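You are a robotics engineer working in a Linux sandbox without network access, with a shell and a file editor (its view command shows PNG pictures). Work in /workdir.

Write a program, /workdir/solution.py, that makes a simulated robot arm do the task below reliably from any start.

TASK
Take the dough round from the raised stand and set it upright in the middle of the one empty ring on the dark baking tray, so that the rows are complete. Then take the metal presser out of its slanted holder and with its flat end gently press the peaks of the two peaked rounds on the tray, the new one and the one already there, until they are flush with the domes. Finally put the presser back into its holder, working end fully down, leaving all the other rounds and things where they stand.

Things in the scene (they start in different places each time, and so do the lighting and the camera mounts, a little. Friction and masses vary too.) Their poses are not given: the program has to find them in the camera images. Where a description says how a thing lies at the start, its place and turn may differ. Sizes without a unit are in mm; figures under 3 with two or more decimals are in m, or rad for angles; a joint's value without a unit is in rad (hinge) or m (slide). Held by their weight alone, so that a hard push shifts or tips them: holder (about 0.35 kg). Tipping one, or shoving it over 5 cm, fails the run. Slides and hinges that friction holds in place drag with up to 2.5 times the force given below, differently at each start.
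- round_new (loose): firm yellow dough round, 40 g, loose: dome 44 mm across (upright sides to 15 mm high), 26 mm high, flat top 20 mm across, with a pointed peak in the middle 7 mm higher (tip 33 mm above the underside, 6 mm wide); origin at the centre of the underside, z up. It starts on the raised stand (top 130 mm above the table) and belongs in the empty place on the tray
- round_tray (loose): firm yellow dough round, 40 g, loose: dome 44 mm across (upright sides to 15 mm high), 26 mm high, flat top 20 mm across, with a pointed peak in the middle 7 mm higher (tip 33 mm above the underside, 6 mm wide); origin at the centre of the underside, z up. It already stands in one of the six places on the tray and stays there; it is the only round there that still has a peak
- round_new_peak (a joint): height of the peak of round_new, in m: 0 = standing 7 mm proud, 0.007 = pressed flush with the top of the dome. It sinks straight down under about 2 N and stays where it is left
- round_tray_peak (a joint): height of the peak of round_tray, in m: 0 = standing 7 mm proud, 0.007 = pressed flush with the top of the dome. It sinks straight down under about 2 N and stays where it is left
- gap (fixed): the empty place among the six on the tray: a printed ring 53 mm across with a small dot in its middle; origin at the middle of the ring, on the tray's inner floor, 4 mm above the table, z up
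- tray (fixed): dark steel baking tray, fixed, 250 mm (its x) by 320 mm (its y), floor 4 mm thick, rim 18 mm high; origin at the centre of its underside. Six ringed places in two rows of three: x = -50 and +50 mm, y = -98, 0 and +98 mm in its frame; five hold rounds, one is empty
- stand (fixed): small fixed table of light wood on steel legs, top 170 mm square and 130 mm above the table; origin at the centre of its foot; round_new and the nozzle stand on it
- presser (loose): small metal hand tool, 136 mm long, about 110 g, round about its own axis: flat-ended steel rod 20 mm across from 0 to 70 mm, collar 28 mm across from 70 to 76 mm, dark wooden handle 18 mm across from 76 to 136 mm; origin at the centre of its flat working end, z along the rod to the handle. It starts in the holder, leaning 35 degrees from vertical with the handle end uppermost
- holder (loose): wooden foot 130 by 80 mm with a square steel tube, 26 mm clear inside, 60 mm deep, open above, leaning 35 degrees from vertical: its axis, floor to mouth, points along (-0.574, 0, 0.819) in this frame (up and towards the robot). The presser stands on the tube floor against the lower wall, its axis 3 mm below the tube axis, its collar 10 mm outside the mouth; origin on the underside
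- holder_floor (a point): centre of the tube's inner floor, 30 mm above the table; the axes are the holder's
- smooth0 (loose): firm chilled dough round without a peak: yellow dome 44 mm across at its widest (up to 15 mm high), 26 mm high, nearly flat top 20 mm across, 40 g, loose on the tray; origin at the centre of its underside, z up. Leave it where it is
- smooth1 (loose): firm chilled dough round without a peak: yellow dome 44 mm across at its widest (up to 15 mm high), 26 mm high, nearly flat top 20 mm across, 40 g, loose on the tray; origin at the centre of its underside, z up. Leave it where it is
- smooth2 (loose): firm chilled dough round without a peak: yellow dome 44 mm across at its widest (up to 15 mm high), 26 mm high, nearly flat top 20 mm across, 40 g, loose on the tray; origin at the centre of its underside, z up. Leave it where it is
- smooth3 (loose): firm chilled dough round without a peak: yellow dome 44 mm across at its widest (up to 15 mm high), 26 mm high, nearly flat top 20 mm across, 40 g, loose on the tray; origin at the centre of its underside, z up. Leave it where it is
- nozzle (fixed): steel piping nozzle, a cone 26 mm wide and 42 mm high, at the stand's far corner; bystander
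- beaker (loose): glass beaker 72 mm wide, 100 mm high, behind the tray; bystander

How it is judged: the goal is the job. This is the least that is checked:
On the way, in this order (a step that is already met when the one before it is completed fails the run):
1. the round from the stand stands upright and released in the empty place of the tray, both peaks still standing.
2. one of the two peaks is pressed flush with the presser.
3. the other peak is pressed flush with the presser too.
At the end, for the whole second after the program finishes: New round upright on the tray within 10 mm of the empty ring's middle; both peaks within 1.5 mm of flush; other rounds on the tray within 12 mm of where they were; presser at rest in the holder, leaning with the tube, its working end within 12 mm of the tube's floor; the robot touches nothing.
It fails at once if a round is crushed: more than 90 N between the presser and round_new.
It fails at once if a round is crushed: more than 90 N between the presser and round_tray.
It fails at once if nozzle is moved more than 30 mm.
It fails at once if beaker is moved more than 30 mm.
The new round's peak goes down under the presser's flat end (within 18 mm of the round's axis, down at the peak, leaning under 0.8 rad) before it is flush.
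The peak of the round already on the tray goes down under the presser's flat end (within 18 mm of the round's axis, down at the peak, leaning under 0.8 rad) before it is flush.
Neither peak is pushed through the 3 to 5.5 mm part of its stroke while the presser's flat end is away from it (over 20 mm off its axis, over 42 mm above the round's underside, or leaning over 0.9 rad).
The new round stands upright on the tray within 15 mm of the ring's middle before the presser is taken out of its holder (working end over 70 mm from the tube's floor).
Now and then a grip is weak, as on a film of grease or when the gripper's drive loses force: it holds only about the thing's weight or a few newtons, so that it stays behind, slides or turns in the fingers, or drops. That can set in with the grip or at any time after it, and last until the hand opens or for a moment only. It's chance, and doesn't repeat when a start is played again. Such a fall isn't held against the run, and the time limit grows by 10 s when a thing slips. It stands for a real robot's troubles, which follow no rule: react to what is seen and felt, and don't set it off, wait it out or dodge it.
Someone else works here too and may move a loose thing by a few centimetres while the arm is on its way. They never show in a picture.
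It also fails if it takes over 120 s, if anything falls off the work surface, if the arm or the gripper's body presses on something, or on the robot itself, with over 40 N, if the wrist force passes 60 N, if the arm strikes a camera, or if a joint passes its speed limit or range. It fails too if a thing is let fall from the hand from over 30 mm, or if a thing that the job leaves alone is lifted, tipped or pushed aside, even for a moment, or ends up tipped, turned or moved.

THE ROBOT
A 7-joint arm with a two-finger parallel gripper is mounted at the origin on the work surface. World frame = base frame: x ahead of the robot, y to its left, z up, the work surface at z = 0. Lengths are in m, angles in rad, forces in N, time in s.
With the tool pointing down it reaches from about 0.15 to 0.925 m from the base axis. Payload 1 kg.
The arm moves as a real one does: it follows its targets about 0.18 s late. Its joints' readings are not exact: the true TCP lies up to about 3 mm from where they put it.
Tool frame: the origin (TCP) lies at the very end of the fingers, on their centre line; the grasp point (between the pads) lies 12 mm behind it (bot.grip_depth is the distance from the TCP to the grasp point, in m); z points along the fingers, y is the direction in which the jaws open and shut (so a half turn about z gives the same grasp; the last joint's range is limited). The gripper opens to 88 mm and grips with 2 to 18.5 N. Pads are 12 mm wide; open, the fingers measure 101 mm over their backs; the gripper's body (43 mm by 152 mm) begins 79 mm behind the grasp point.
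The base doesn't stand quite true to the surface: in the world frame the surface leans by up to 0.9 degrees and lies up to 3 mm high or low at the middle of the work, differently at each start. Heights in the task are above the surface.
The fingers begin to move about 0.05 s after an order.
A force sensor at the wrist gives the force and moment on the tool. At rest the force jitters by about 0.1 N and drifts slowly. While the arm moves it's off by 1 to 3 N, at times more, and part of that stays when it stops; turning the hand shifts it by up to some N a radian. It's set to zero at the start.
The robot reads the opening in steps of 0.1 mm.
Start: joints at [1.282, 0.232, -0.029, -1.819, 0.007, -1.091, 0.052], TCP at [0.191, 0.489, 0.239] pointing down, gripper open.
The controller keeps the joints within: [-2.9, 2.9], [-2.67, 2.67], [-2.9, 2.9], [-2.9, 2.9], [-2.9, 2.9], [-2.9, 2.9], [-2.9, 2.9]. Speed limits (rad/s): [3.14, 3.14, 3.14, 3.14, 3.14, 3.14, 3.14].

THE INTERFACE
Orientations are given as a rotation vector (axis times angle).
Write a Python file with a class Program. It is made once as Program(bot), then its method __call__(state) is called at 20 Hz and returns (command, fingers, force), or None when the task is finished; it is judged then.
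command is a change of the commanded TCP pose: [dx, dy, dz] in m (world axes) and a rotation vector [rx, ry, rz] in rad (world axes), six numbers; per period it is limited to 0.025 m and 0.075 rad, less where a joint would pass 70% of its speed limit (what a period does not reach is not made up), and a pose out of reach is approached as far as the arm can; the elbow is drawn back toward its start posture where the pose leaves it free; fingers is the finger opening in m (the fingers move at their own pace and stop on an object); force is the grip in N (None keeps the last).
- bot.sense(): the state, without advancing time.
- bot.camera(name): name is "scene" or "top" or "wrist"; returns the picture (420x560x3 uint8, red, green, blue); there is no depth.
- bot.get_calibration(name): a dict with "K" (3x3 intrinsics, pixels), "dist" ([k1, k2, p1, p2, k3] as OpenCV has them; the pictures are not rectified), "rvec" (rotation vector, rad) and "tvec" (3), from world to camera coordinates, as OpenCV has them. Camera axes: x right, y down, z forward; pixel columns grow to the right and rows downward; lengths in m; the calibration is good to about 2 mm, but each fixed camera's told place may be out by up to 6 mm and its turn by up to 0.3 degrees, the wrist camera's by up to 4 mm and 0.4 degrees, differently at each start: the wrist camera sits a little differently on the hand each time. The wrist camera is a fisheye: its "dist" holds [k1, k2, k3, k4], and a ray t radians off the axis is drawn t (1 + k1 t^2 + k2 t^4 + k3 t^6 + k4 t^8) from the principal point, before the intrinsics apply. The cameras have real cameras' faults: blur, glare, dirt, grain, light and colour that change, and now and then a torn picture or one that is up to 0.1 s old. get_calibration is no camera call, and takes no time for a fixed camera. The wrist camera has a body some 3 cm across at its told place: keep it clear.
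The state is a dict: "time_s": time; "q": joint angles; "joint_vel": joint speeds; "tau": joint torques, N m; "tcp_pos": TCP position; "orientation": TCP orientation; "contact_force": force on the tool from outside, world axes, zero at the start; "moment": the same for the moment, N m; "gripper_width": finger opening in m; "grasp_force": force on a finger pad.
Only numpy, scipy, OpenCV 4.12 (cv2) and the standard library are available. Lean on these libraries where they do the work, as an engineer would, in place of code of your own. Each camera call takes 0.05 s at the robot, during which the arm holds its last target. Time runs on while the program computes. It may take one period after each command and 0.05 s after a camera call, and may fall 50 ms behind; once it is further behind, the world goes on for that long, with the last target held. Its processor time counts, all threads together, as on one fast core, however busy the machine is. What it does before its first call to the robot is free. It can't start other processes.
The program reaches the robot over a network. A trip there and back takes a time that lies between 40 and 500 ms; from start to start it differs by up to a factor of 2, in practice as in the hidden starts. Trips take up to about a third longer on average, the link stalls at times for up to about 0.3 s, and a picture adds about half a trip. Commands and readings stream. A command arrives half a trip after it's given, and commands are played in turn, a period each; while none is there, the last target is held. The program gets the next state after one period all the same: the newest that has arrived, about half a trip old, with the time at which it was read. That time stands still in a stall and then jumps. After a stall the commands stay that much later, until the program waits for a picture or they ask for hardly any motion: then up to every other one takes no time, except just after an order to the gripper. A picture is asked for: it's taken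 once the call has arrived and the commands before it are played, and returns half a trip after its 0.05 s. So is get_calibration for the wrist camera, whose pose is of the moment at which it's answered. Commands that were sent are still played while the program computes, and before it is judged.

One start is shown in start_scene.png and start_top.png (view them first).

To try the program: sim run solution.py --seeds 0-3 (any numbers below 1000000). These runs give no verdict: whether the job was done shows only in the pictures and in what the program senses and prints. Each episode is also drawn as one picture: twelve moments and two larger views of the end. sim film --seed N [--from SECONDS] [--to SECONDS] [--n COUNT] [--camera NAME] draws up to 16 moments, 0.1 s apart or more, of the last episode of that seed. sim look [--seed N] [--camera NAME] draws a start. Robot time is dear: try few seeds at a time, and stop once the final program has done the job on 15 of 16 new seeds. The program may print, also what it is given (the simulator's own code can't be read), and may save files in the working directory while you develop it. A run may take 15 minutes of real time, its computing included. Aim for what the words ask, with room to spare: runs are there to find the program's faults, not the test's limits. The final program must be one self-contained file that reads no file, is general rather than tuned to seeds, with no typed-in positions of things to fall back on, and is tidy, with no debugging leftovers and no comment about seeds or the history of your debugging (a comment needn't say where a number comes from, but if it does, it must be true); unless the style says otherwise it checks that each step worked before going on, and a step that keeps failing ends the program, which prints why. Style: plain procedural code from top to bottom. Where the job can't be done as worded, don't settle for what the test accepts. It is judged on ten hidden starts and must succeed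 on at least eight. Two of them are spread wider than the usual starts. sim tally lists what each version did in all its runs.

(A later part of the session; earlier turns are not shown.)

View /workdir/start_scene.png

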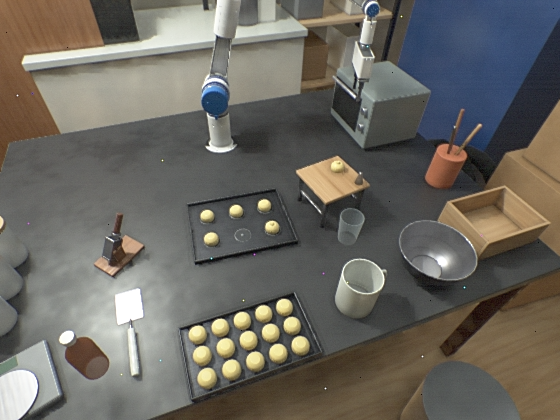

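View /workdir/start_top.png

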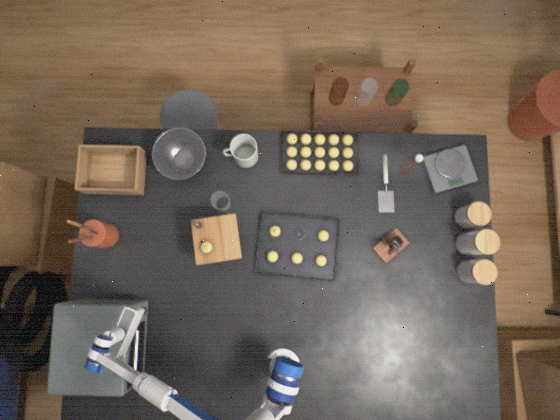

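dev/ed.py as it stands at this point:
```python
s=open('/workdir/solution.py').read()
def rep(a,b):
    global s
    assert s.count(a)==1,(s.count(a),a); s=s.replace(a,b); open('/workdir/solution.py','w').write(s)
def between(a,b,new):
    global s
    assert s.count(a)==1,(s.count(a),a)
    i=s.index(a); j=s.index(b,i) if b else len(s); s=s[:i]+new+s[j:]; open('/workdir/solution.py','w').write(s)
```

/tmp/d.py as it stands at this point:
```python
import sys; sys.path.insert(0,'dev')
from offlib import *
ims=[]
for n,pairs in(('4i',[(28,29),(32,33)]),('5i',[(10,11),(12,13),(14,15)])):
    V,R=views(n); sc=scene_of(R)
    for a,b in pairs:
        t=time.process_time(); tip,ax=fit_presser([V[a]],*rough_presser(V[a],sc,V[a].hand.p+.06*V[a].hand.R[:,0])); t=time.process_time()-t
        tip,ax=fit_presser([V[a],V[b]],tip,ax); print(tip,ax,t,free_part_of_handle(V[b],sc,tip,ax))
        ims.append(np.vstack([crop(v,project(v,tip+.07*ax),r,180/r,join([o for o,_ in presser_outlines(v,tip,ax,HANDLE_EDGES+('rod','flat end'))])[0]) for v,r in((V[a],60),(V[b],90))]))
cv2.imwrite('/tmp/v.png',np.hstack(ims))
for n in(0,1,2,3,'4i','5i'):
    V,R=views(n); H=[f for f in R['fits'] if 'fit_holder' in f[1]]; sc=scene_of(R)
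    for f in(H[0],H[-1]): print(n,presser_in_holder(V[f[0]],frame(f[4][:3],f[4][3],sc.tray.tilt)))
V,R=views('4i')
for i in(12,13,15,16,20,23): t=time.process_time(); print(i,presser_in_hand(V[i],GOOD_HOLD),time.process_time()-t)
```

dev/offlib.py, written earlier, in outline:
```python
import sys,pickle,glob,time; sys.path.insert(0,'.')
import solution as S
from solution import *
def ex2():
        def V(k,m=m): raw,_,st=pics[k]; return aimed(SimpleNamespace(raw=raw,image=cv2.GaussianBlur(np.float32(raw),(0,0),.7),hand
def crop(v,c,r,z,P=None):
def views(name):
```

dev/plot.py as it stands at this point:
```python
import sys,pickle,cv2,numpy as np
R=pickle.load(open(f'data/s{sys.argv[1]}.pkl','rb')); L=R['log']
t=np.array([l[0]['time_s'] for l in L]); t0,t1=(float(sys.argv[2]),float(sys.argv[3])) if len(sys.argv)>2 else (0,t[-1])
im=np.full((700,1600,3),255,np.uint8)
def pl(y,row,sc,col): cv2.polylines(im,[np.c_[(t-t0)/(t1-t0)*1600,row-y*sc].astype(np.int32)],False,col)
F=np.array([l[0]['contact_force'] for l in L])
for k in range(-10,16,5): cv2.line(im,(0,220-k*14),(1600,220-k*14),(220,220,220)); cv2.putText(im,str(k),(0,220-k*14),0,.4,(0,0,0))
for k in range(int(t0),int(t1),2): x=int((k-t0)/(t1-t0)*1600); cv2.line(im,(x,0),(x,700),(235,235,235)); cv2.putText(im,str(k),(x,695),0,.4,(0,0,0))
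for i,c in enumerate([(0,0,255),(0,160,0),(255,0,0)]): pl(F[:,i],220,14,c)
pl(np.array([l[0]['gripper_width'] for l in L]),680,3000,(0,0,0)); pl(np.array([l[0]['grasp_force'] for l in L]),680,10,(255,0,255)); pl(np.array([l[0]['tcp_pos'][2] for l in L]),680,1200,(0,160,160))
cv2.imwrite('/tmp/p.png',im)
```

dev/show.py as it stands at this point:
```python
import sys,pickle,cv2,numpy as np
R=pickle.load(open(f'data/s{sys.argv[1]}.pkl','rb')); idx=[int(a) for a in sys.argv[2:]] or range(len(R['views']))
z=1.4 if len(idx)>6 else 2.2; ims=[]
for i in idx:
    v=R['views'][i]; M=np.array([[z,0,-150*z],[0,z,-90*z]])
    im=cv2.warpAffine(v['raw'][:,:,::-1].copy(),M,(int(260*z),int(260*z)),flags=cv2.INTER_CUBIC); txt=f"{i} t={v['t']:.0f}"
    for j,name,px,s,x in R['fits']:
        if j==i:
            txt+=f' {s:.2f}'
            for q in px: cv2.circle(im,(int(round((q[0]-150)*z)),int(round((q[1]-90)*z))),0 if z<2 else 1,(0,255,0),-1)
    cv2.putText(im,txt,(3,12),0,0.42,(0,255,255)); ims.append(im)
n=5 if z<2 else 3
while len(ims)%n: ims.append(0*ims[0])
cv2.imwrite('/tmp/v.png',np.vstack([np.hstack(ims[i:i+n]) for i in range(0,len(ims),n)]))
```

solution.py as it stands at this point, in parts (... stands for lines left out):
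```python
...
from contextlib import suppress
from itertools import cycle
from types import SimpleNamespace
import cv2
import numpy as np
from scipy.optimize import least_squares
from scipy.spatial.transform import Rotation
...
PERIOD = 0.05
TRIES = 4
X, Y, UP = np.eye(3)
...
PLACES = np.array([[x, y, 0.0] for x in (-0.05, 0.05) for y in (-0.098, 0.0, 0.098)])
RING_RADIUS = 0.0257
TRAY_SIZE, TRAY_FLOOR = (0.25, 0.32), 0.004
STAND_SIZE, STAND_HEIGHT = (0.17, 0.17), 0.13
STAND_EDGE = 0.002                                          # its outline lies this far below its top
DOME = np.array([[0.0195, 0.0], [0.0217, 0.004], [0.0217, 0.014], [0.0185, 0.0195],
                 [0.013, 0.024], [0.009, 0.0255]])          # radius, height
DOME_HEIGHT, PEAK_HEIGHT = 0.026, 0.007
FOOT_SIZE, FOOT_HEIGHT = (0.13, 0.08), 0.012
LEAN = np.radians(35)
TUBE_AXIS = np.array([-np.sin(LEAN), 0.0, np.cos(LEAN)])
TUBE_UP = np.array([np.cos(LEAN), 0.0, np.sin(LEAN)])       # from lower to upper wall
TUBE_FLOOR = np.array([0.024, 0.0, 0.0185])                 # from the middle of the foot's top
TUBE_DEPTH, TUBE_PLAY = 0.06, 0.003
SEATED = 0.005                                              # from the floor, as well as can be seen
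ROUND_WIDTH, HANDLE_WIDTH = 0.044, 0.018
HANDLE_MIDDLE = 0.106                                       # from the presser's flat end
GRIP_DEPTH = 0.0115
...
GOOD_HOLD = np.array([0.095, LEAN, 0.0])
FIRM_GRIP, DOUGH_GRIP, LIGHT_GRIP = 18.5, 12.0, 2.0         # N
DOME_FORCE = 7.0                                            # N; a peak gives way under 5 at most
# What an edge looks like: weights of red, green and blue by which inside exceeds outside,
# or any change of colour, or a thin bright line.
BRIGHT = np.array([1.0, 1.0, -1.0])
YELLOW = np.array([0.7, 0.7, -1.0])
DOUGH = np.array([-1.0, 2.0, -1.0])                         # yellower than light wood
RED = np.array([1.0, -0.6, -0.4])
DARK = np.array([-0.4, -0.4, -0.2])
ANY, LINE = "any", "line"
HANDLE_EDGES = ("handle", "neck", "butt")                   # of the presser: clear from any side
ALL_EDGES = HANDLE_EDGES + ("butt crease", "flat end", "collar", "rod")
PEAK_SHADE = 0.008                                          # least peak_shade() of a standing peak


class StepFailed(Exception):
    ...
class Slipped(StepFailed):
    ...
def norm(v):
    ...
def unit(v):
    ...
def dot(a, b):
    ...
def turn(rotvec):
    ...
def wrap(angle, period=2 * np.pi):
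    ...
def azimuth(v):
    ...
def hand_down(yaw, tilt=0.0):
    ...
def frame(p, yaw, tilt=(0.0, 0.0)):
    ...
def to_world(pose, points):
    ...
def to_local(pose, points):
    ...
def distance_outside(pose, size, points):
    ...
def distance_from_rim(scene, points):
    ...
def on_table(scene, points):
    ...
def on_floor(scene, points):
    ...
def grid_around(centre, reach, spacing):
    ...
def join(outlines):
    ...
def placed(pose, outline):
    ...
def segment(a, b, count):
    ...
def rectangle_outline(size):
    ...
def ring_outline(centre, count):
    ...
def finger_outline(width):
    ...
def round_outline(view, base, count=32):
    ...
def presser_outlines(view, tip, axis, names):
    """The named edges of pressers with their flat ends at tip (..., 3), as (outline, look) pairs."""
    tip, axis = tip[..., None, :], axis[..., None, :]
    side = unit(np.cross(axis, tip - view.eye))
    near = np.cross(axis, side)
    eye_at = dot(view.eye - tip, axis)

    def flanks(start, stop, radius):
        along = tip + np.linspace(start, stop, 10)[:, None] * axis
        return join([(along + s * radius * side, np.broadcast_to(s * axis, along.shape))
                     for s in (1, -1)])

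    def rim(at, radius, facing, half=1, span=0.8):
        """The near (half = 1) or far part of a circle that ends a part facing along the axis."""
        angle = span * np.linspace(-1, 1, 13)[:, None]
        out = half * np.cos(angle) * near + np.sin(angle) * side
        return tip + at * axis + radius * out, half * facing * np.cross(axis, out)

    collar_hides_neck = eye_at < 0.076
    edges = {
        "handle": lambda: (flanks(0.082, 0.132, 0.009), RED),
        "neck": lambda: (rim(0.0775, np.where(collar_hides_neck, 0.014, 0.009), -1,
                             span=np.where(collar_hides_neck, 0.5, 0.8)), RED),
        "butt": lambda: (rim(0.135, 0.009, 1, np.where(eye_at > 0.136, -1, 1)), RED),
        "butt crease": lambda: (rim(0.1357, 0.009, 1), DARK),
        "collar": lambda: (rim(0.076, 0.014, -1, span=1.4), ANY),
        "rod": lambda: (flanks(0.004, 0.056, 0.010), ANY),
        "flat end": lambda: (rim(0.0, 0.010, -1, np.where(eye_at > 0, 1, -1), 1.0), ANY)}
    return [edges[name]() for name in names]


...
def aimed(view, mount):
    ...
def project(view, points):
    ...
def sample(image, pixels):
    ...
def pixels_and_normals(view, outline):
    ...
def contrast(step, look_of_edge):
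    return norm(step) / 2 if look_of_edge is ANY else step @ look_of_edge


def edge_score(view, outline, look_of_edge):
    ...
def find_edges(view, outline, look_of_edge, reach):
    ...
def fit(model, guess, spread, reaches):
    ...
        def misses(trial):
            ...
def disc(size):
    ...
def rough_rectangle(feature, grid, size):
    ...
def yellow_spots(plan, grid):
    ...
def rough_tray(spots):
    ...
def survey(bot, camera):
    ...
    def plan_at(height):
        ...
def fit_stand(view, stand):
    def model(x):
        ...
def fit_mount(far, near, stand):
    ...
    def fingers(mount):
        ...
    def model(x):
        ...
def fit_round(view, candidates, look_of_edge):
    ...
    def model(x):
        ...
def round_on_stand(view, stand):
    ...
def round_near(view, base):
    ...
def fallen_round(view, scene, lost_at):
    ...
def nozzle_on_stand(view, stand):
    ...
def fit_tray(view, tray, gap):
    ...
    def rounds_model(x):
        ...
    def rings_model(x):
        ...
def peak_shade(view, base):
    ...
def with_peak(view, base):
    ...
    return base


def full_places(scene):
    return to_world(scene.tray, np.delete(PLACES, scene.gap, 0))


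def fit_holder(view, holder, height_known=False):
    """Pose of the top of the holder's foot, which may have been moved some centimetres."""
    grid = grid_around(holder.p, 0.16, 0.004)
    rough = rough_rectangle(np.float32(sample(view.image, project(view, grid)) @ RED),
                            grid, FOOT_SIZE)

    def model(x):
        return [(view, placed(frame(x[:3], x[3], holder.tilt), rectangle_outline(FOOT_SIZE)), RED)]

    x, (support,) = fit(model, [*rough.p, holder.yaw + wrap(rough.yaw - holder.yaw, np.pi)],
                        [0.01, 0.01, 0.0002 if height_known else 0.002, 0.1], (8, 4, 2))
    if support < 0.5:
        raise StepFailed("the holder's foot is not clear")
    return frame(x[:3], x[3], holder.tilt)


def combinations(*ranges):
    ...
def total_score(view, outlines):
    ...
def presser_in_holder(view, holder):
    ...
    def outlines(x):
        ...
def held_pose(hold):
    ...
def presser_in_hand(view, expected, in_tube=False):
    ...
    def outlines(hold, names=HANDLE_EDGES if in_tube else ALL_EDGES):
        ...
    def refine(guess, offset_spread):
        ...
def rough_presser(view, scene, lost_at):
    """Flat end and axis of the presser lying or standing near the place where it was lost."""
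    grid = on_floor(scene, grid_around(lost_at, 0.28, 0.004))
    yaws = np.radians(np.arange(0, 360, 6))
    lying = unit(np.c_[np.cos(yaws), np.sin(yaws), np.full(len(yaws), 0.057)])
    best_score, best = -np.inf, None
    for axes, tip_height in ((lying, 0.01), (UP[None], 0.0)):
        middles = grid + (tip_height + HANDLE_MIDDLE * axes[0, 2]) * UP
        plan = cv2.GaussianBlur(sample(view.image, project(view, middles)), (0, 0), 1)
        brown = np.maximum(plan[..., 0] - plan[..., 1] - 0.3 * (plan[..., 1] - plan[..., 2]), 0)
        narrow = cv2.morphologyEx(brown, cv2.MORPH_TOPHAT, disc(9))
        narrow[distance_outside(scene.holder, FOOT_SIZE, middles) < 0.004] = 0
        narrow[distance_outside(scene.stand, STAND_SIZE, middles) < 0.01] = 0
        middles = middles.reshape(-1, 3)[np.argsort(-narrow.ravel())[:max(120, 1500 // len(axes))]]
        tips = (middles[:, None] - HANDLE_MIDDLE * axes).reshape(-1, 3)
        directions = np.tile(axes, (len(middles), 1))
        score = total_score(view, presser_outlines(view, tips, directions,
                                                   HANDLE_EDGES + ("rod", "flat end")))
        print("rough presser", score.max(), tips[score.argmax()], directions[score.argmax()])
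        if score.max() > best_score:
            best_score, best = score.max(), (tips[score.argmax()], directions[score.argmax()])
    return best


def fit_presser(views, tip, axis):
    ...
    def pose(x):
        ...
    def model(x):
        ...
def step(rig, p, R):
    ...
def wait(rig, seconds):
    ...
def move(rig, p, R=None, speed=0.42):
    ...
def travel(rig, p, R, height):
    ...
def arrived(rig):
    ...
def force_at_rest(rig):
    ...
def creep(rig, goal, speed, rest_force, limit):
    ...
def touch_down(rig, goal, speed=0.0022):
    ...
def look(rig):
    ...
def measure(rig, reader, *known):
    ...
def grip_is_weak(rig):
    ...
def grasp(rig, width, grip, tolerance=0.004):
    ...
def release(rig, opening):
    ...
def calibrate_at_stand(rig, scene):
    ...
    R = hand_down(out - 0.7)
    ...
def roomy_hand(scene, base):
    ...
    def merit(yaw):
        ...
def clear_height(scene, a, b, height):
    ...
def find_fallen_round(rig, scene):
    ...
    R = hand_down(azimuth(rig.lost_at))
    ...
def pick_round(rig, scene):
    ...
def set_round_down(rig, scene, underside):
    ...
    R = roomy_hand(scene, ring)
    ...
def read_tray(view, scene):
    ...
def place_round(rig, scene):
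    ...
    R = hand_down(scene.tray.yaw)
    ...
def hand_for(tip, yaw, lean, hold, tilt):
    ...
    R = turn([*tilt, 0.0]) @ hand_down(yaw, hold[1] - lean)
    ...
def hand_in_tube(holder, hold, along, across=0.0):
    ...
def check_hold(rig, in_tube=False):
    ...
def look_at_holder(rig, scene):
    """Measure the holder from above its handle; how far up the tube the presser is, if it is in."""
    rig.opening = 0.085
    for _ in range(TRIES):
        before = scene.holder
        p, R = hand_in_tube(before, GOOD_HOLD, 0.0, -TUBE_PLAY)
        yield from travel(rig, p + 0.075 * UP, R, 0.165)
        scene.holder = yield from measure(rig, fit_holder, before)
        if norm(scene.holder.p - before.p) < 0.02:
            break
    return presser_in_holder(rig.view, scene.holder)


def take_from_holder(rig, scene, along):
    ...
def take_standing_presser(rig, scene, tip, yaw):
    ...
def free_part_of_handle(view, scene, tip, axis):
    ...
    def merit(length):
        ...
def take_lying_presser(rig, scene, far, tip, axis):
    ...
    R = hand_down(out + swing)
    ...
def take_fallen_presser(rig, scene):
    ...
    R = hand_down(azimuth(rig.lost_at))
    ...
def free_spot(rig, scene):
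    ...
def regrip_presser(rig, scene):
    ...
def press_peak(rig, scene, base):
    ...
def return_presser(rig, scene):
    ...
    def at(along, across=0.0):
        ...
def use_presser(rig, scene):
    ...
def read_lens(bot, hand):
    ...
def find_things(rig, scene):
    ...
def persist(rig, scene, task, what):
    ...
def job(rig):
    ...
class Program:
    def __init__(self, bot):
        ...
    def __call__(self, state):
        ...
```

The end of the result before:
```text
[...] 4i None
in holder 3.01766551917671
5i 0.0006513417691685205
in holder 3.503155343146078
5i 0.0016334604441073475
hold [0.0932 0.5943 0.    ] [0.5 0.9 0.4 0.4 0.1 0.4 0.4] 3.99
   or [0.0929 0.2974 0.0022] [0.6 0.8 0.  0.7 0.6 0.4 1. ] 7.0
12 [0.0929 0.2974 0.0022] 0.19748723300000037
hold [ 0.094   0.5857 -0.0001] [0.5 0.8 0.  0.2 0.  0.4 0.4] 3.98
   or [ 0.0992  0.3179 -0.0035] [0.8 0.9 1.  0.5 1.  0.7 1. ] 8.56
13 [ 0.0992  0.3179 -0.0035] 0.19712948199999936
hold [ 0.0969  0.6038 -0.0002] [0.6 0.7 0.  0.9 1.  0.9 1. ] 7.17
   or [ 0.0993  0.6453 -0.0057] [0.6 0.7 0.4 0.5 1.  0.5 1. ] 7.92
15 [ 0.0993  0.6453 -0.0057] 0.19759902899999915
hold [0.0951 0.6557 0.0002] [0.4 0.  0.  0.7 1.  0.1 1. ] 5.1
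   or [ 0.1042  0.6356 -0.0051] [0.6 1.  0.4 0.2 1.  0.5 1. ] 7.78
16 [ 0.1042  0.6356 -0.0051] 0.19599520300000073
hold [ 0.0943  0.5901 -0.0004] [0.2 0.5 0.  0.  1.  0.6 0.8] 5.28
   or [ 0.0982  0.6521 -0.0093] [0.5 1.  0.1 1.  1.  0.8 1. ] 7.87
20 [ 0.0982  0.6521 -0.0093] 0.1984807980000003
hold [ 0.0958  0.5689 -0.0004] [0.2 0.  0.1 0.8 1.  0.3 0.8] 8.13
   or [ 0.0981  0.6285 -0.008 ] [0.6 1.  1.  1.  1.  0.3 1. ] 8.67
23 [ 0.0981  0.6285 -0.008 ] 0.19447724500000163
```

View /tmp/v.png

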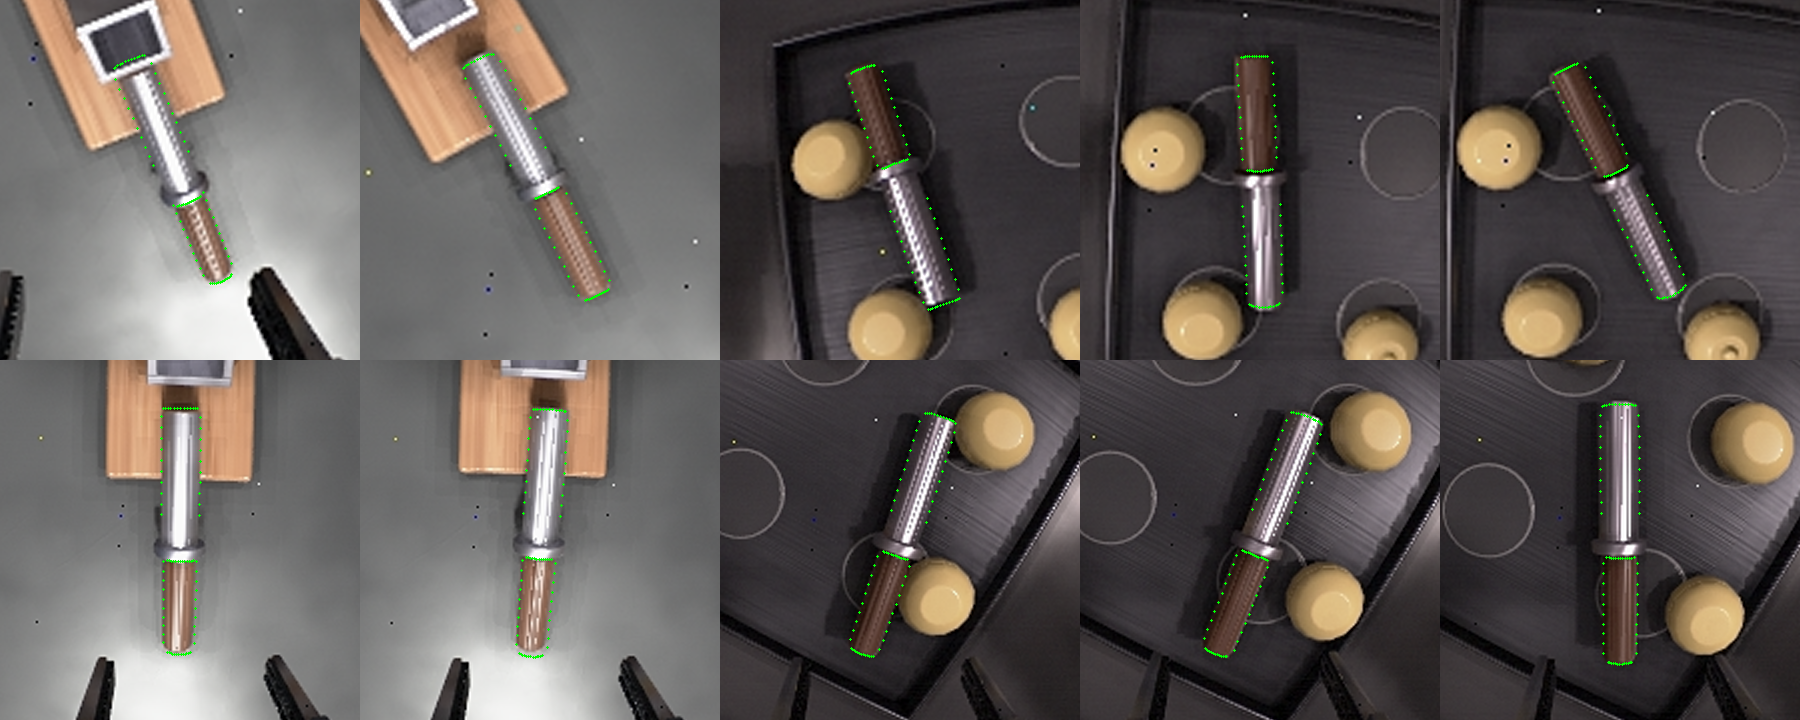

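```bash
cd /workdir; python3 - <<'E'
import sys; sys.path.insert(0,'dev')
from ed import *
rep("DARK = np","BROWN = np.array([1.0, -1.3, 0.3])                          # red, but not yellow\nDARK = np")
rep("0.132, 0.009), RED)","0.132, 0.009), BROWN)"); rep("0.5, 0.8)), RED)","0.5, 0.8)), BROWN)"); rep("-1, 1)), RED)","-1, 1)), BROWN)")
between("        plan = cv2.GaussianBlur(sample(view.image, project(view, middles))","        narrow[distance_outside(scene.holder",'''        brown = cv2.GaussianBlur(sample(view.image, project(view, middles)) @ BROWN, (0, 0), 1)
        narrow = cv2.morphologyEx(brown, cv2.MORPH_TOPHAT, disc(9))
''')
E
python3 /tmp/d.py | grep -v "^fit\|^hold\|   or"; . dev/inj.sh;  inj 6 "[('drop','presser',1,2.6)]"; inj 7 "[('drop','round',1,0.3),('drop','round',2,2.0),('soft','presser',1,8)]"
```

```text
rough presser 4.994233502076373 [ 0.5511 -0.3527  0.0181] [-0.9929  0.1044  0.0569]
rough presser 4.001502891852955 [ 0.4938 -0.3457  0.0076] [0. 0. 1.]
[ 0.5499 -0.3556  0.0258] [-0.9895  0.1355 -0.0506] 1.006148697 0.10400000000000001
rough presser 5.56661622707365 [ 0.544  -0.363   0.0181] [-0.9766  0.2076  0.0569]
rough presser 4.188961145774467 [ 0.4605 -0.345   0.0079] [0. 0. 1.]
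[ 0.5461 -0.3634  0.0169] [-0.9803  0.1958  0.026 ] 1.0195761649999997 0.10400000000000001
rough presser 5.555319792342677 [ 0.522  -0.0068  0.0133] [0.9766 0.2076 0.0569]
rough presser 4.527048715617999 [ 0.5135 -0.0008  0.0036] [0. 0. 1.]
[ 0.5208 -0.005   0.0123] [0.9838 0.1658 0.0679] 1.0242710269999997 0.12400000000000003
rough presser 6.201884663626816 [ 0.5215 -0.0069  0.0132] [0.9929 0.1044 0.0569]
rough presser 4.7746522282161905 [ 0.8548 -0.1958 -0.0039] [0. 0. 1.]
[ 0.5218 -0.0072  0.0073] [0.992  0.0844 0.0934] 0.9519664859999999 0.10400000000000001
rough presser 5.852863241940129 [ 0.5315 -0.0501  0.0132] [0.8646 0.4992 0.0569]
rough presser 4.784156592878131 [ 0.9072 -0.1932 -0.0041] [0. 0. 1.]
[ 0.5264 -0.0445  0.0071] [0.8921 0.4415 0.0961] 0.9681836769999999 0.096
in holder 2.5174673349558514
0 -0.0010319118002083925
in holder 2.6020307996446883
0 0.0002564076686925299
in holder 2.3121545793432348
1 0.00024824864233912483
in holder 2.566991758460916
1 0.001727734353060394
in holder 2.502646006288655
2 0.0008786928707414491
in holder 2.4898551744076607
2 0.0008162510343293238
in holder 3.1737115933518556
3 0.0017146664845549982
in holder 3.165228591757846
3 0.002385213740724834
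in holder 2.5824455826237553
4i -0.0003138146429992645
in holder 0.905555847036527
4i None
in holder 2.6511263385578228
5i 0.0006898958975534984
in holder 2.9842923130769887
5i 0.0015293511862752
12 [ 0.1007  0.3657 -0.0064] 0.211512248
13 [ 0.0998  0.3272 -0.0047] 0.19376987000000057
15 [ 0.0992  0.646  -0.0058] 0.21279249999999905
16 [ 0.1029  0.6254 -0.0032] 0.18732910599999997
20 [ 0.0983  0.6548 -0.0096] 0.22196326200000094
23 [ 0.0981  0.6294 -0.0082] 0.20831037800000018
seed 6: ran (50.72 s, 3.4 s of it while the program computed)
  peaks (forces smoothed over 0.04 s; joint_speed as a share of its limit): {'wrist_N': 9.55, 'joint_speed': 0.5}
  printed:
    touch True [0.     0.     0.0002] [0. 0. 0.]
    shades 0.10986186 [0.0007 0.0008 0.0005 0.0011 0.0848]
    off 0.00176015425302687
    in holder 1.2210848745533096
    rough presser 3.773926157927863 [ 0.8389 -0.6063  0.0097] [-0.4992  0.8646  0.0569]
    rough presser 3.2361345663551147 [ 0.87   -0.0306  0.0015] [0. 0. 1.]
    fit presser [-0.0021  0.0023 -0.0001  0.0009  0.0006 -0.0062] [0.65 0.54 0.38]
    fit presser [-0.0017  0.0041  0.0032 -0.001  -0.0003 -0.0218] [0.6  0.46 0.54 0.25 0.31 0.38]
    fit presser [ 0.014   0.0056  0.0003 -0.0172 -0.0114  0.08  ] [0.3  0.15 0.   0.25 1.   0.23]
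    fit presser [-0.013  -0.0076 -0.0009 -0.003  -0.0017 -0.0018] [0.3  0.08 0.54 0.25 0.54 0.85]
    34.6 s, using the presser: the loose presser is not seen clearly
    rough presser 3.870280372953943 [ 0.7536 -0.3948  0.0096] [ 0.5868 -0.8077  0.0569]
    rough presser 4.184180721188908 [ 0.6358 -0.3644  0.0014] [0. 0. 1.]
    fit presser [ 0.0009  0.0014 -0.0003 -0.      0.      0.    ] [0.4  0.15 1.   0.31 0.08 0.08 0.35]
    rough presser 3.576837517160551 [ 0.7669 -0.3927  0.0096] [ 0.4992 -0.8646  0.0569]
    rough presser 4.352428507990842 [ 0.6398 -0.3604  0.0014] [0. 0. 1.]
    fit presser [-0.0028 -0.0031 -0.0002 -0.      0.      0.    ] [0.3  0.62 0.77 0.15 0.   0.23 0.35]
    rough presser 3.7959095657309576 [ 0.745  -0.4017  0.0096] [ 0.668  -0.7419  0.0569]
    rough presser 4.276668177030841 [ 0.6398 -0.3644  0.0014] [0. 0. 1.]
    fit presser [-0.003   0.0007  0.0001  0.      0.      0.    ] [0.35 0.31 1.   0.31 0.31 0.15 0.35]
    38.9 s, using the presser: the loose presser is not seen clearly
    rough presser 3.8779484716066324 [ 0.7669 -0.3927  0.0096] [ 0.4992 -0.8646  0.0569]
    rough presser 4.115136737069694 [ 0.6398 -0.3604  0.0014] [0. 0. 1.]
    fit presser [-0.0029 -0.0024 -0.0002 -0.      0.     -0.    ] [0.35 0.15 0.77 0.31 0.23 0.08 0.35]
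    rough presser 3.7649264984960045 [ 0.745  -0.4017  0.0096] [ 0.668  -0.7419  0.0569]
    rough presser 4.0608937205269955 [ 0.7918 -0.5244 -0.0004] [0. 0. 1.]
    fit presser [ 0.001  -0.001  -0.0002 -0.0001  0.     -0.    ] [0.05 0.54 0.54 0.38 0.23 0.15 0.5 ]
    rough presser 3.8892725756441138 [ 0.7709 -0.3927  0.0096] [ 0.4992 -0.8646  0.0569]
    rough presser 4.293617459617492 [ 0.6598 -0.3804  0.0012] [0. 0. 1.]
    fit presser [-0.003  -0.0007  0.0001  0.     -0.      0.    ] [0.4  0.15 0.38 0.08 0.54 0.   0.25]
    42.3 s, using the presser: the loose presser is not seen clearly
    rough presser 3.9721253029338017 [ 0.7669 -0.3927  0.0096] [ 0.4992 -0.8646  0.0569]
    rough presser 4.4250108438694 [ 0.6598 -0.3804  0.0012] [0. 0. 1.]
    fit presser [-0.0005  0.0005 -0.0002 -0.      0.     -0.    ] [0.15 0.77 0.46 0.15 0.38 0.   0.5 ]
    rough presser 3.8630380691666755 [ 0.7768 -0.3917  0.0096] [ 0.4061 -0.9121  0.0569]
    rough presser 4.056797540647011 [ 0.6358 -0.3644  0.0014] [0. 0. 1.]
    fit presser [-0.0009  0.0026 -0.0008 -0.      0.      0.    ] [0.35 0.46 0.92 0.08 0.31 0.15 0.35]
    rough presser 3.9069944964635184 [ 0.7768 -0.3917  0.0096] [ 0.4061 -0.9121  0.0569]
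    rough presser 4.275689792463773 [ 0.6358 -0.3644  0.0014] [0. 0. 1.]
    fit presser [-0.0007  0.0019 -0.0002  0.      0.      0.    ] [0.35 0.08 1.   0.23 0.23 0.08 0.35]
    45.7 s, using the presser: the loose presser is not seen clearly
    rough presser 3.833411083619743 [ 0.7576 -0.3948  0.0096] [ 0.5868 -0.8077  0.0569]
    rough presser 4.2679939879389845 [ 0.6358 -0.3644  0.0014] [0. 0. 1.]
    fit presser [-0.0001  0.0016 -0.     -0.     -0.     -0.    ] [0.4  0.69 0.85 0.15 0.15 0.08 0.4 ]
    rough presser 3.7640351924989432 [ 0.9506 -0.5834  0.0076] [0.9929 0.1044 0.0569]
    rough presser 4.31363485067644 [ 0.6598 -0.3804  0.0012] [0. 0. 1.]
    fit presser [-0.0018 -0.0003  0.      0.     -0.     -0.    ] [0.4  0.46 0.54 0.31 0.31 0.   0.35]
    rough presser 4.067585718149928 [ 0.7669 -0.3927  0.0096] [ 0.4992 -0.8646  0.0569]
    rough presser 4.284163471000317 [ 0.6598 -0.3804  0.0012] [0. 0. 1.]
    fit presser [-0.0005  0.0007 -0.0002 -0.      0.      0.    ] [0.15 0.62 0.54 0.08 0.38 0.   0.55]
    49.1 s, using the presser: the loose presser is not seen clearly
    Stopped at 48.6 s: using the presser keeps failing: the loose presser is not seen clearly
seed 6 drawn, picture: /workdir/pics/film_12_6.png
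1 run
seed 7: ran (121.04 s, 1.31 s of it while the program computed)
  peaks (forces smoothed over 0.04 s; joint_speed as a share of its limit): {'wrist_N': 8.82, 'joint_speed': 0.36}
  printed:
    11.8 s, placing the round: the fingers closed to 43 mm with 3.1 N
    INJECT ('drop', 'round', 1, 0.3) 17.2167 [0.4289 0.4098 0.1856]
    18.1 s, placing the round: it slipped out of the fingers
    INJECT ('drop', 'round', 2, 2.0) 27.0917 [0.5536 0.0839 0.1419]
    28.6 s, placing the round: it slipped out of the fingers
    touch True [0.     0.     0.0015] [0.    0.    0.003]
    shades 0.1384395 [0.0002 0.0004 0.0988 0.0002 0.    ]
    off 0.0008620677999234158
    in holder 3.167610318604842
    hold [ 0.094   0.6109 -0.0001] [0.6 1.  1. ] 2.82
    hold [0.0937 0.6248 0.0001] [0.8 1.  1.  0.1 1.  0.5 1. ] 8.18
       or [0.0935 0.6231 0.0005] [0.8 1.  1.  0.2 1.  0.5 1. ] 8.18
    INJECT ('soft', 'presser', 1, 8) 64.2333 [0.5745 0.0873 0.1262]
    71.1 s, using the presser: the dome was not felt under the presser
    hold [ 0.0973  0.5919 -0.0001] [0.9 0.  0.  0.5 0.1 0.2 0.5] 4.26
       or [0.1001 0.6144 0.003 ] [0.8 0.9 1.  0.  1.  0.8 0.4] 7.5
    stood [ 0.      0.     -0.0027]
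    fit presser [-0.0007  0.0004 -0.0001  0.0001 -0.0001 -0.    ] [1.   1.   1.   0.   1.   0.85 0.55]
    hold [ 0.0958  0.6221 -0.0002] [1.  1.  1.  0.5 1.  0.8 0.8] 7.79
    hold [ 0.0957  0.6208 -0.0002] [0.8 1.  1.  0.2 1.  0.8 0.9] 8.25
       or [ 0.0957  0.6207 -0.0002] [0.8 1.  1.  0.2 1.  0.8 0.9] 8.25
    press True 0.0001713497786501178 0.0024161013 0.00046495238 93.3667
    hold [ 0.0957  0.6197 -0.0002] [0.7 1.  1.  0.2 1.  0.7 1. ] 7.78
       or [ 0.0957  0.6198 -0.0002] [0.7 1.  1.  0.2 1.  0.7 1. ] 7.77
    press True -0.0009752468303560746 0.051528692 0.0022559431 104.1583
    hold [ 0.096   0.6166 -0.0004] [0.7 1.  1.  0.9 1.  0.7 0.8] 7.62
    hold [ 0.096   0.6197 -0.0006] [0.6 1.  1.  0.9 0.9 0.8 0.9] 7.89
    floor 0.0025446378635109374
    in holder 3.193067534249394
    end 0.002706344726710812
    Done at 119.4 s.
seed 7 drawn, picture: /workdir/pics/film_13_7.png
1 run
```

```bash
cd /workdir; python3 - <<'E'
import sys; sys.path.insert(0,'dev')
from offlib import *
V,R=views('6i'); print([(f[0],f[3],f[4]) for f in R['fits'] if 'fit_holder' in f[1]])
f=[f for f in R['fits'] if 'fit_holder' in f[1]][0]; v=V[f[0]]; hd=frame(f[4][:3],f[4][3],scene_of(R).tray.tilt)
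P=join([o for o,_ in presser_outlines(v,to_world(hd,TUBE_FLOOR-TUBE_PLAY*TUBE_UP),hd.R@TUBE_AXIS,HANDLE_EDGES)])[0]
w=SimpleNamespace(**vars(v)); w.raw=np.repeat(np.clip(v.image@BROWN*3+80,0,255).astype(np.uint8)[...,None],3,2)
cv2.imwrite('/tmp/v.png',np.hstack([v.raw[:,:,::-1],crop(v,(285,200),70,3,P),crop(w,(285,200),70,3,P)]))
E
python3 dev/plot.py 7i 50 121
```

View /tmp/v.png

View /tmp/p.png

```text
[(6, np.float64(0.9204545454545454), array([ 0.598 , -0.2906,  0.013 , -0.5257]))]
```

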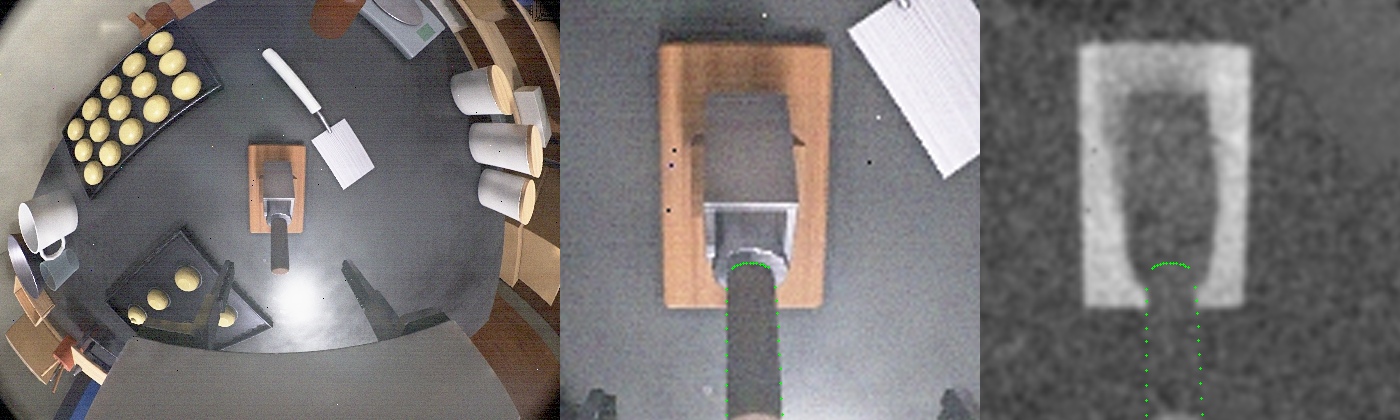

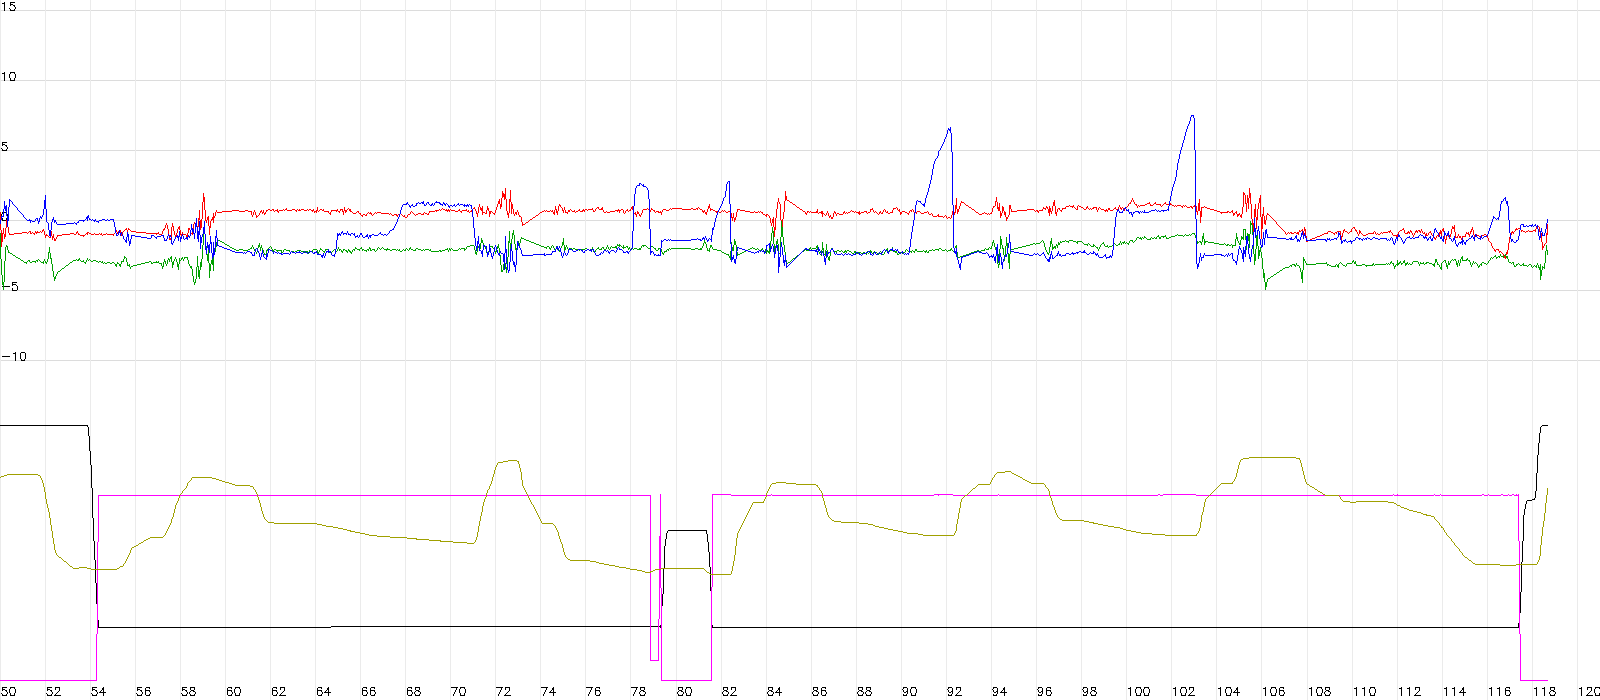

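```bash
cd /workdir; python3 - <<'E'
import sys; sys.path.insert(0,'dev')
from ed import *
rep("ANY, LINE =","WOOD = np.array([BROWN, DARK])                              # either: in shade it looks grey\nANY, LINE =")
rep("0.132, 0.009), BROWN)","0.132, 0.009), WOOD)"); rep("0.5, 0.8)), BROWN)","0.5, 0.8)), WOOD)"); rep("-1, 1)), BROWN)","-1, 1)), WOOD)")
rep("    return norm(step) / 2 if look_of_edge is ANY else step @ look_of_edge","""    if look_of_edge is ANY:
        return norm(step) / 2
    return (step @ np.atleast_2d(look_of_edge).T).max(-1)""")
E
cat > /tmp/d.py <<'E'
import sys; sys.path.insert(0,'dev')
from offlib import *
for n,pairs in(('4i',[(28,29),(32,33)]),('5i',[(10,11),(12,13),(14,15)]),('6i',[(7,8),(11,12),(14,15)])):
    V,R=views(n); sc=scene_of(R)
    for a,b in pairs:
        try:
            tip,ax=fit_presser([V[a]],*rough_presser(V[a],sc,V[a].hand.p+.06*V[a].hand.R[:,0])); tip,ax=fit_presser([V[a],V[b]],tip,ax)
        except StepFailed as e: print(e)
        print()
for n in(0,1,2,3,'4i','5i','6i','7i'):
    V,R=views(n); H=[f for f in R['fits'] if 'fit_holder' in f[1]]; sc=scene_of(R)
    for f in(H[0],H[-1]):
        hd=frame(f[4][:3],f[4][3],sc.tray.tilt); v=V[f[0]]
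        print(n,presser_in_holder(v,hd),[edge_score(v,*p).round(2) for p in presser_outlines(v,to_world(hd,TUBE_FLOOR-TUBE_PLAY*TUBE_UP+.001*TUBE_AXIS)[None],(hd.R@TUBE_AXIS)[None],ALL_EDGES[:4]+('collar',))])
for n,idx in(('4i',(12,13,15,16,20,23)),(0,(9,13)),(1,(13,15)),(2,(11,13)),(3,(12,17))):
    V,R=views(n)
    for i in idx: print(n,i,presser_in_hand(V[i],GOOD_HOLD))
E
python3 /tmp/d.py
```

```text
rough presser 6.683083458316418 [ 0.9495 -0.0607  0.0133] [-0.8646 -0.4992  0.0569]
rough presser 5.823240710758498 [ 0.7858 -0.2657  0.0046] [0. 0. 1.]
fit presser [-0.0025 -0.0006 -0.0003 -0.0101  0.0176 -0.0469] [0.25 0.62 0.85]
fit presser [ 0.001   0.0039 -0.0021 -0.0073  0.0141 -0.0084] [0.3  0.92 0.77 0.4  0.   0.  ]
the loose presser is not seen clearly

rough presser 5.924189780137626 [ 0.544  -0.363   0.0181] [-0.9766  0.2076  0.0569]
rough presser 4.9008565579102985 [ 0.2045 -0.301   0.0102] [0. 0. 1.]
fit presser [ 0.002  -0.002  -0.0014 -0.0007 -0.0034  0.0062] [1. 1. 1.]
fit presser [ 0.      0.001  -0.0022 -0.0054 -0.0263  0.0004] [0.55 1.   1.   0.9  1.   0.  ]

rough presser 6.680886676100882 [0.5202 0.0041 0.0133] [0.9929 0.1044 0.0569]
rough presser 5.112089508814805 [ 0.7815 -0.0448 -0.002 ] [0. 0. 1.]
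fit presser [-0.0003 -0.0016  0.0009  0.0028 -0.0266  0.0048] [0.65 0.85 1.  ]
fit presser [-0.0015 -0.0012  0.0014  0.0015 -0.0148  0.0156] [0.5  0.85 0.69 0.75 1.   1.  ]

rough presser 6.3601326324672165 [ 0.5215 -0.0069  0.0132] [0.9929 0.1044 0.0569]
rough presser 6.001864659771571 [ 0.8908 -0.1758 -0.0038] [0. 0. 1.]
fit presser [ 0.0001 -0.0016  0.0006  0.001  -0.009  -0.0101] [0.7 0.  1. ]
fit presser [-0.0017 -0.0034  0.0015  0.0036 -0.0338  0.077 ] [0.1  1.   0.   0.5  0.92 1.  ]

rough presser 6.332154204339044 [ 0.5265 -0.0482  0.0131] [0.9121 0.4061 0.0569]
rough presser 6.1435722411189175 [ 0.8872 -0.1772 -0.0038] [0. 0. 1.]
fit presser [-0.0025  0.008   0.0007  0.0032 -0.0075  0.0382] [0.9 0.  1. ]
fit presser [-0.0014 -0.0015  0.0007  0.0167 -0.034  -0.0039] [0.75 1.   0.   0.65 1.   1.  ]

rough presser 5.810580486183561 [ 0.9029 -0.0036  0.0119] [-0.9121 -0.4061  0.0569]
rough presser 6.123014172031258 [ 0.7982 -0.2027  0.0011] [0. 0. 1.]
fit presser [ 0.0003  0.0003  0.0001 -0.     -0.      0.    ] [0.15 0.77 0.   0.   0.85 0.08 0.  ]
the loose presser is not seen clearly

rough presser 4.308465452070195 [ 0.7703 -0.3922  0.0096] [ 0.4992 -0.8646  0.0569]
rough presser 5.193927049332002 [ 0.8272 -0.2398  0.0008] [0. 0. 1.]
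fit presser [-0.002   0.0024 -0.0003  0.     -0.0001  0.    ] [0.25 0.15 0.38 0.31 0.   0.31 0.25]
the loose presser is not seen clearly

rough presser 4.236344983078885 [ 0.7667 -0.3928  0.0096] [ 0.4992 -0.8646  0.0569]
rough presser 5.748687747754878 [ 0.8636 -0.2804  0.0003] [0. 0. 1.]
fit presser [ 0.002   0.0037 -0.0003 -0.     -0.     -0.    ] [0.4  0.69 0.46 0.15 0.23 0.08 0.3 ]
the loose presser is not seen clearly

in holder 3.7998485371659982
0 -0.0014930767340954909 [array([1.13]), array([0.9]), array([0.69]), array([0.56]), array([1.15], dtype=float32)]
in holder 3.629753299499552
0 -0.003505908781184278 [array([1.23]), array([0.98]), array([1.11]), array([1.35]), array([1.07], dtype=float32)]
in holder 4.238276987394515
1 -4.444825154354963e-05 [array([1.44]), array([1.39]), array([1.3]), array([1.41]), array([1.19], dtype=float32)]
in holder 4.287326270995082
1 0.0018008476578883006 [array([1.39]), array([1.36]), array([1.48]), array([0.91]), array([1.24], dtype=float32)]
in holder 3.2064977662430523
2 -0.0036179679304254525 [array([0.98]), array([0.91]), array([1.05]), array([0.75]), array([1.1], dtype=float32)]
in holder 3.073554248061374
2 0.0005340366008666706 [array([1.19]), array([0.9]), array([1.08]), array([0.83]), array([1.15], dtype=float32)]
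in holder 3.5778826705163693
3 0.001536736370428653 [array([1.12]), array([1.07]), array([1.2]), array([0.85]), array([1.11], dtype=float32)]
in holder 3.5047705697906704
3 0.0021881342275156313 [array([1.2]), array([0.94]), array([1.14]), array([1.06]), array([0.94], dtype=float32)]
in holder 4.282905328658842
4i -0.0005182714932629161 [array([1.5]), array([1.25]), array([1.38]), array([1.44]), array([1.24], dtype=float32)]
in holder 2.7223231170084006
4i -0.00039214989230622137 [array([0.21]), array([0.61]), array([0.64]), array([0.16]), array([1.3], dtype=float32)]
in holder 3.735508442660052
5i 0.00029694978547946757 [array([1.19]), array([1.06]), array([1.22]), array([1.39]), array([1.2], dtype=float32)]
in holder 4.010848797163241
5i -0.0022614367172595334 [array([1.01]), array([0.9]), array([1.11]), array([1.33]), array([1.3], dtype=float32)]
in holder 3.77410379633543
6i -0.0010607366078527068 [array([1.43]), array([0.85]), array([1.01]), array([1.41]), array([1.16], dtype=float32)]
in holder 3.77410379633543
6i -0.0010607366078527068 [array([1.43]), array([0.85]), array([1.01]), array([1.41]), array([1.16], dtype=float32)]
in holder 3.5124158548347717
7i 2.5023461126755643e-05 [array([1.22]), array([1.17]), array([1.07]), array([-0.8]), array([1.14], dtype=float32)]
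in holder 3.539246562589386
7i 0.0009679587910232931 [array([1.29]), array([1.1]), array([1.02]), array([0.89]), array([0.97], dtype=float32)]
hold [ 0.0937  0.603  -0.0001] [0.3 0.9 0.2 0.2 0.1 0.2 0.3] 4.14
   or [ 0.1024  1.2797 -0.0061] [0.2 0.8 0.5 0.5 0.2 0.2 0.2] 7.03
Traceback (most recent call last):
  File "/tmp/d.py", line 17, in <module>
    for i in idx: print(n,i,presser_in_hand(V[i],GOOD_HOLD))
                            ~~~~~~~~~~~~~~~^^^^^^^^^^^^^^^^
  File "/workdir/solution.py", line 588, in presser_in_hand
    raise StepFailed("the presser is not seen clearly in the fingers")
solution.StepFailed: the presser is not seen clearly in the fingers
```

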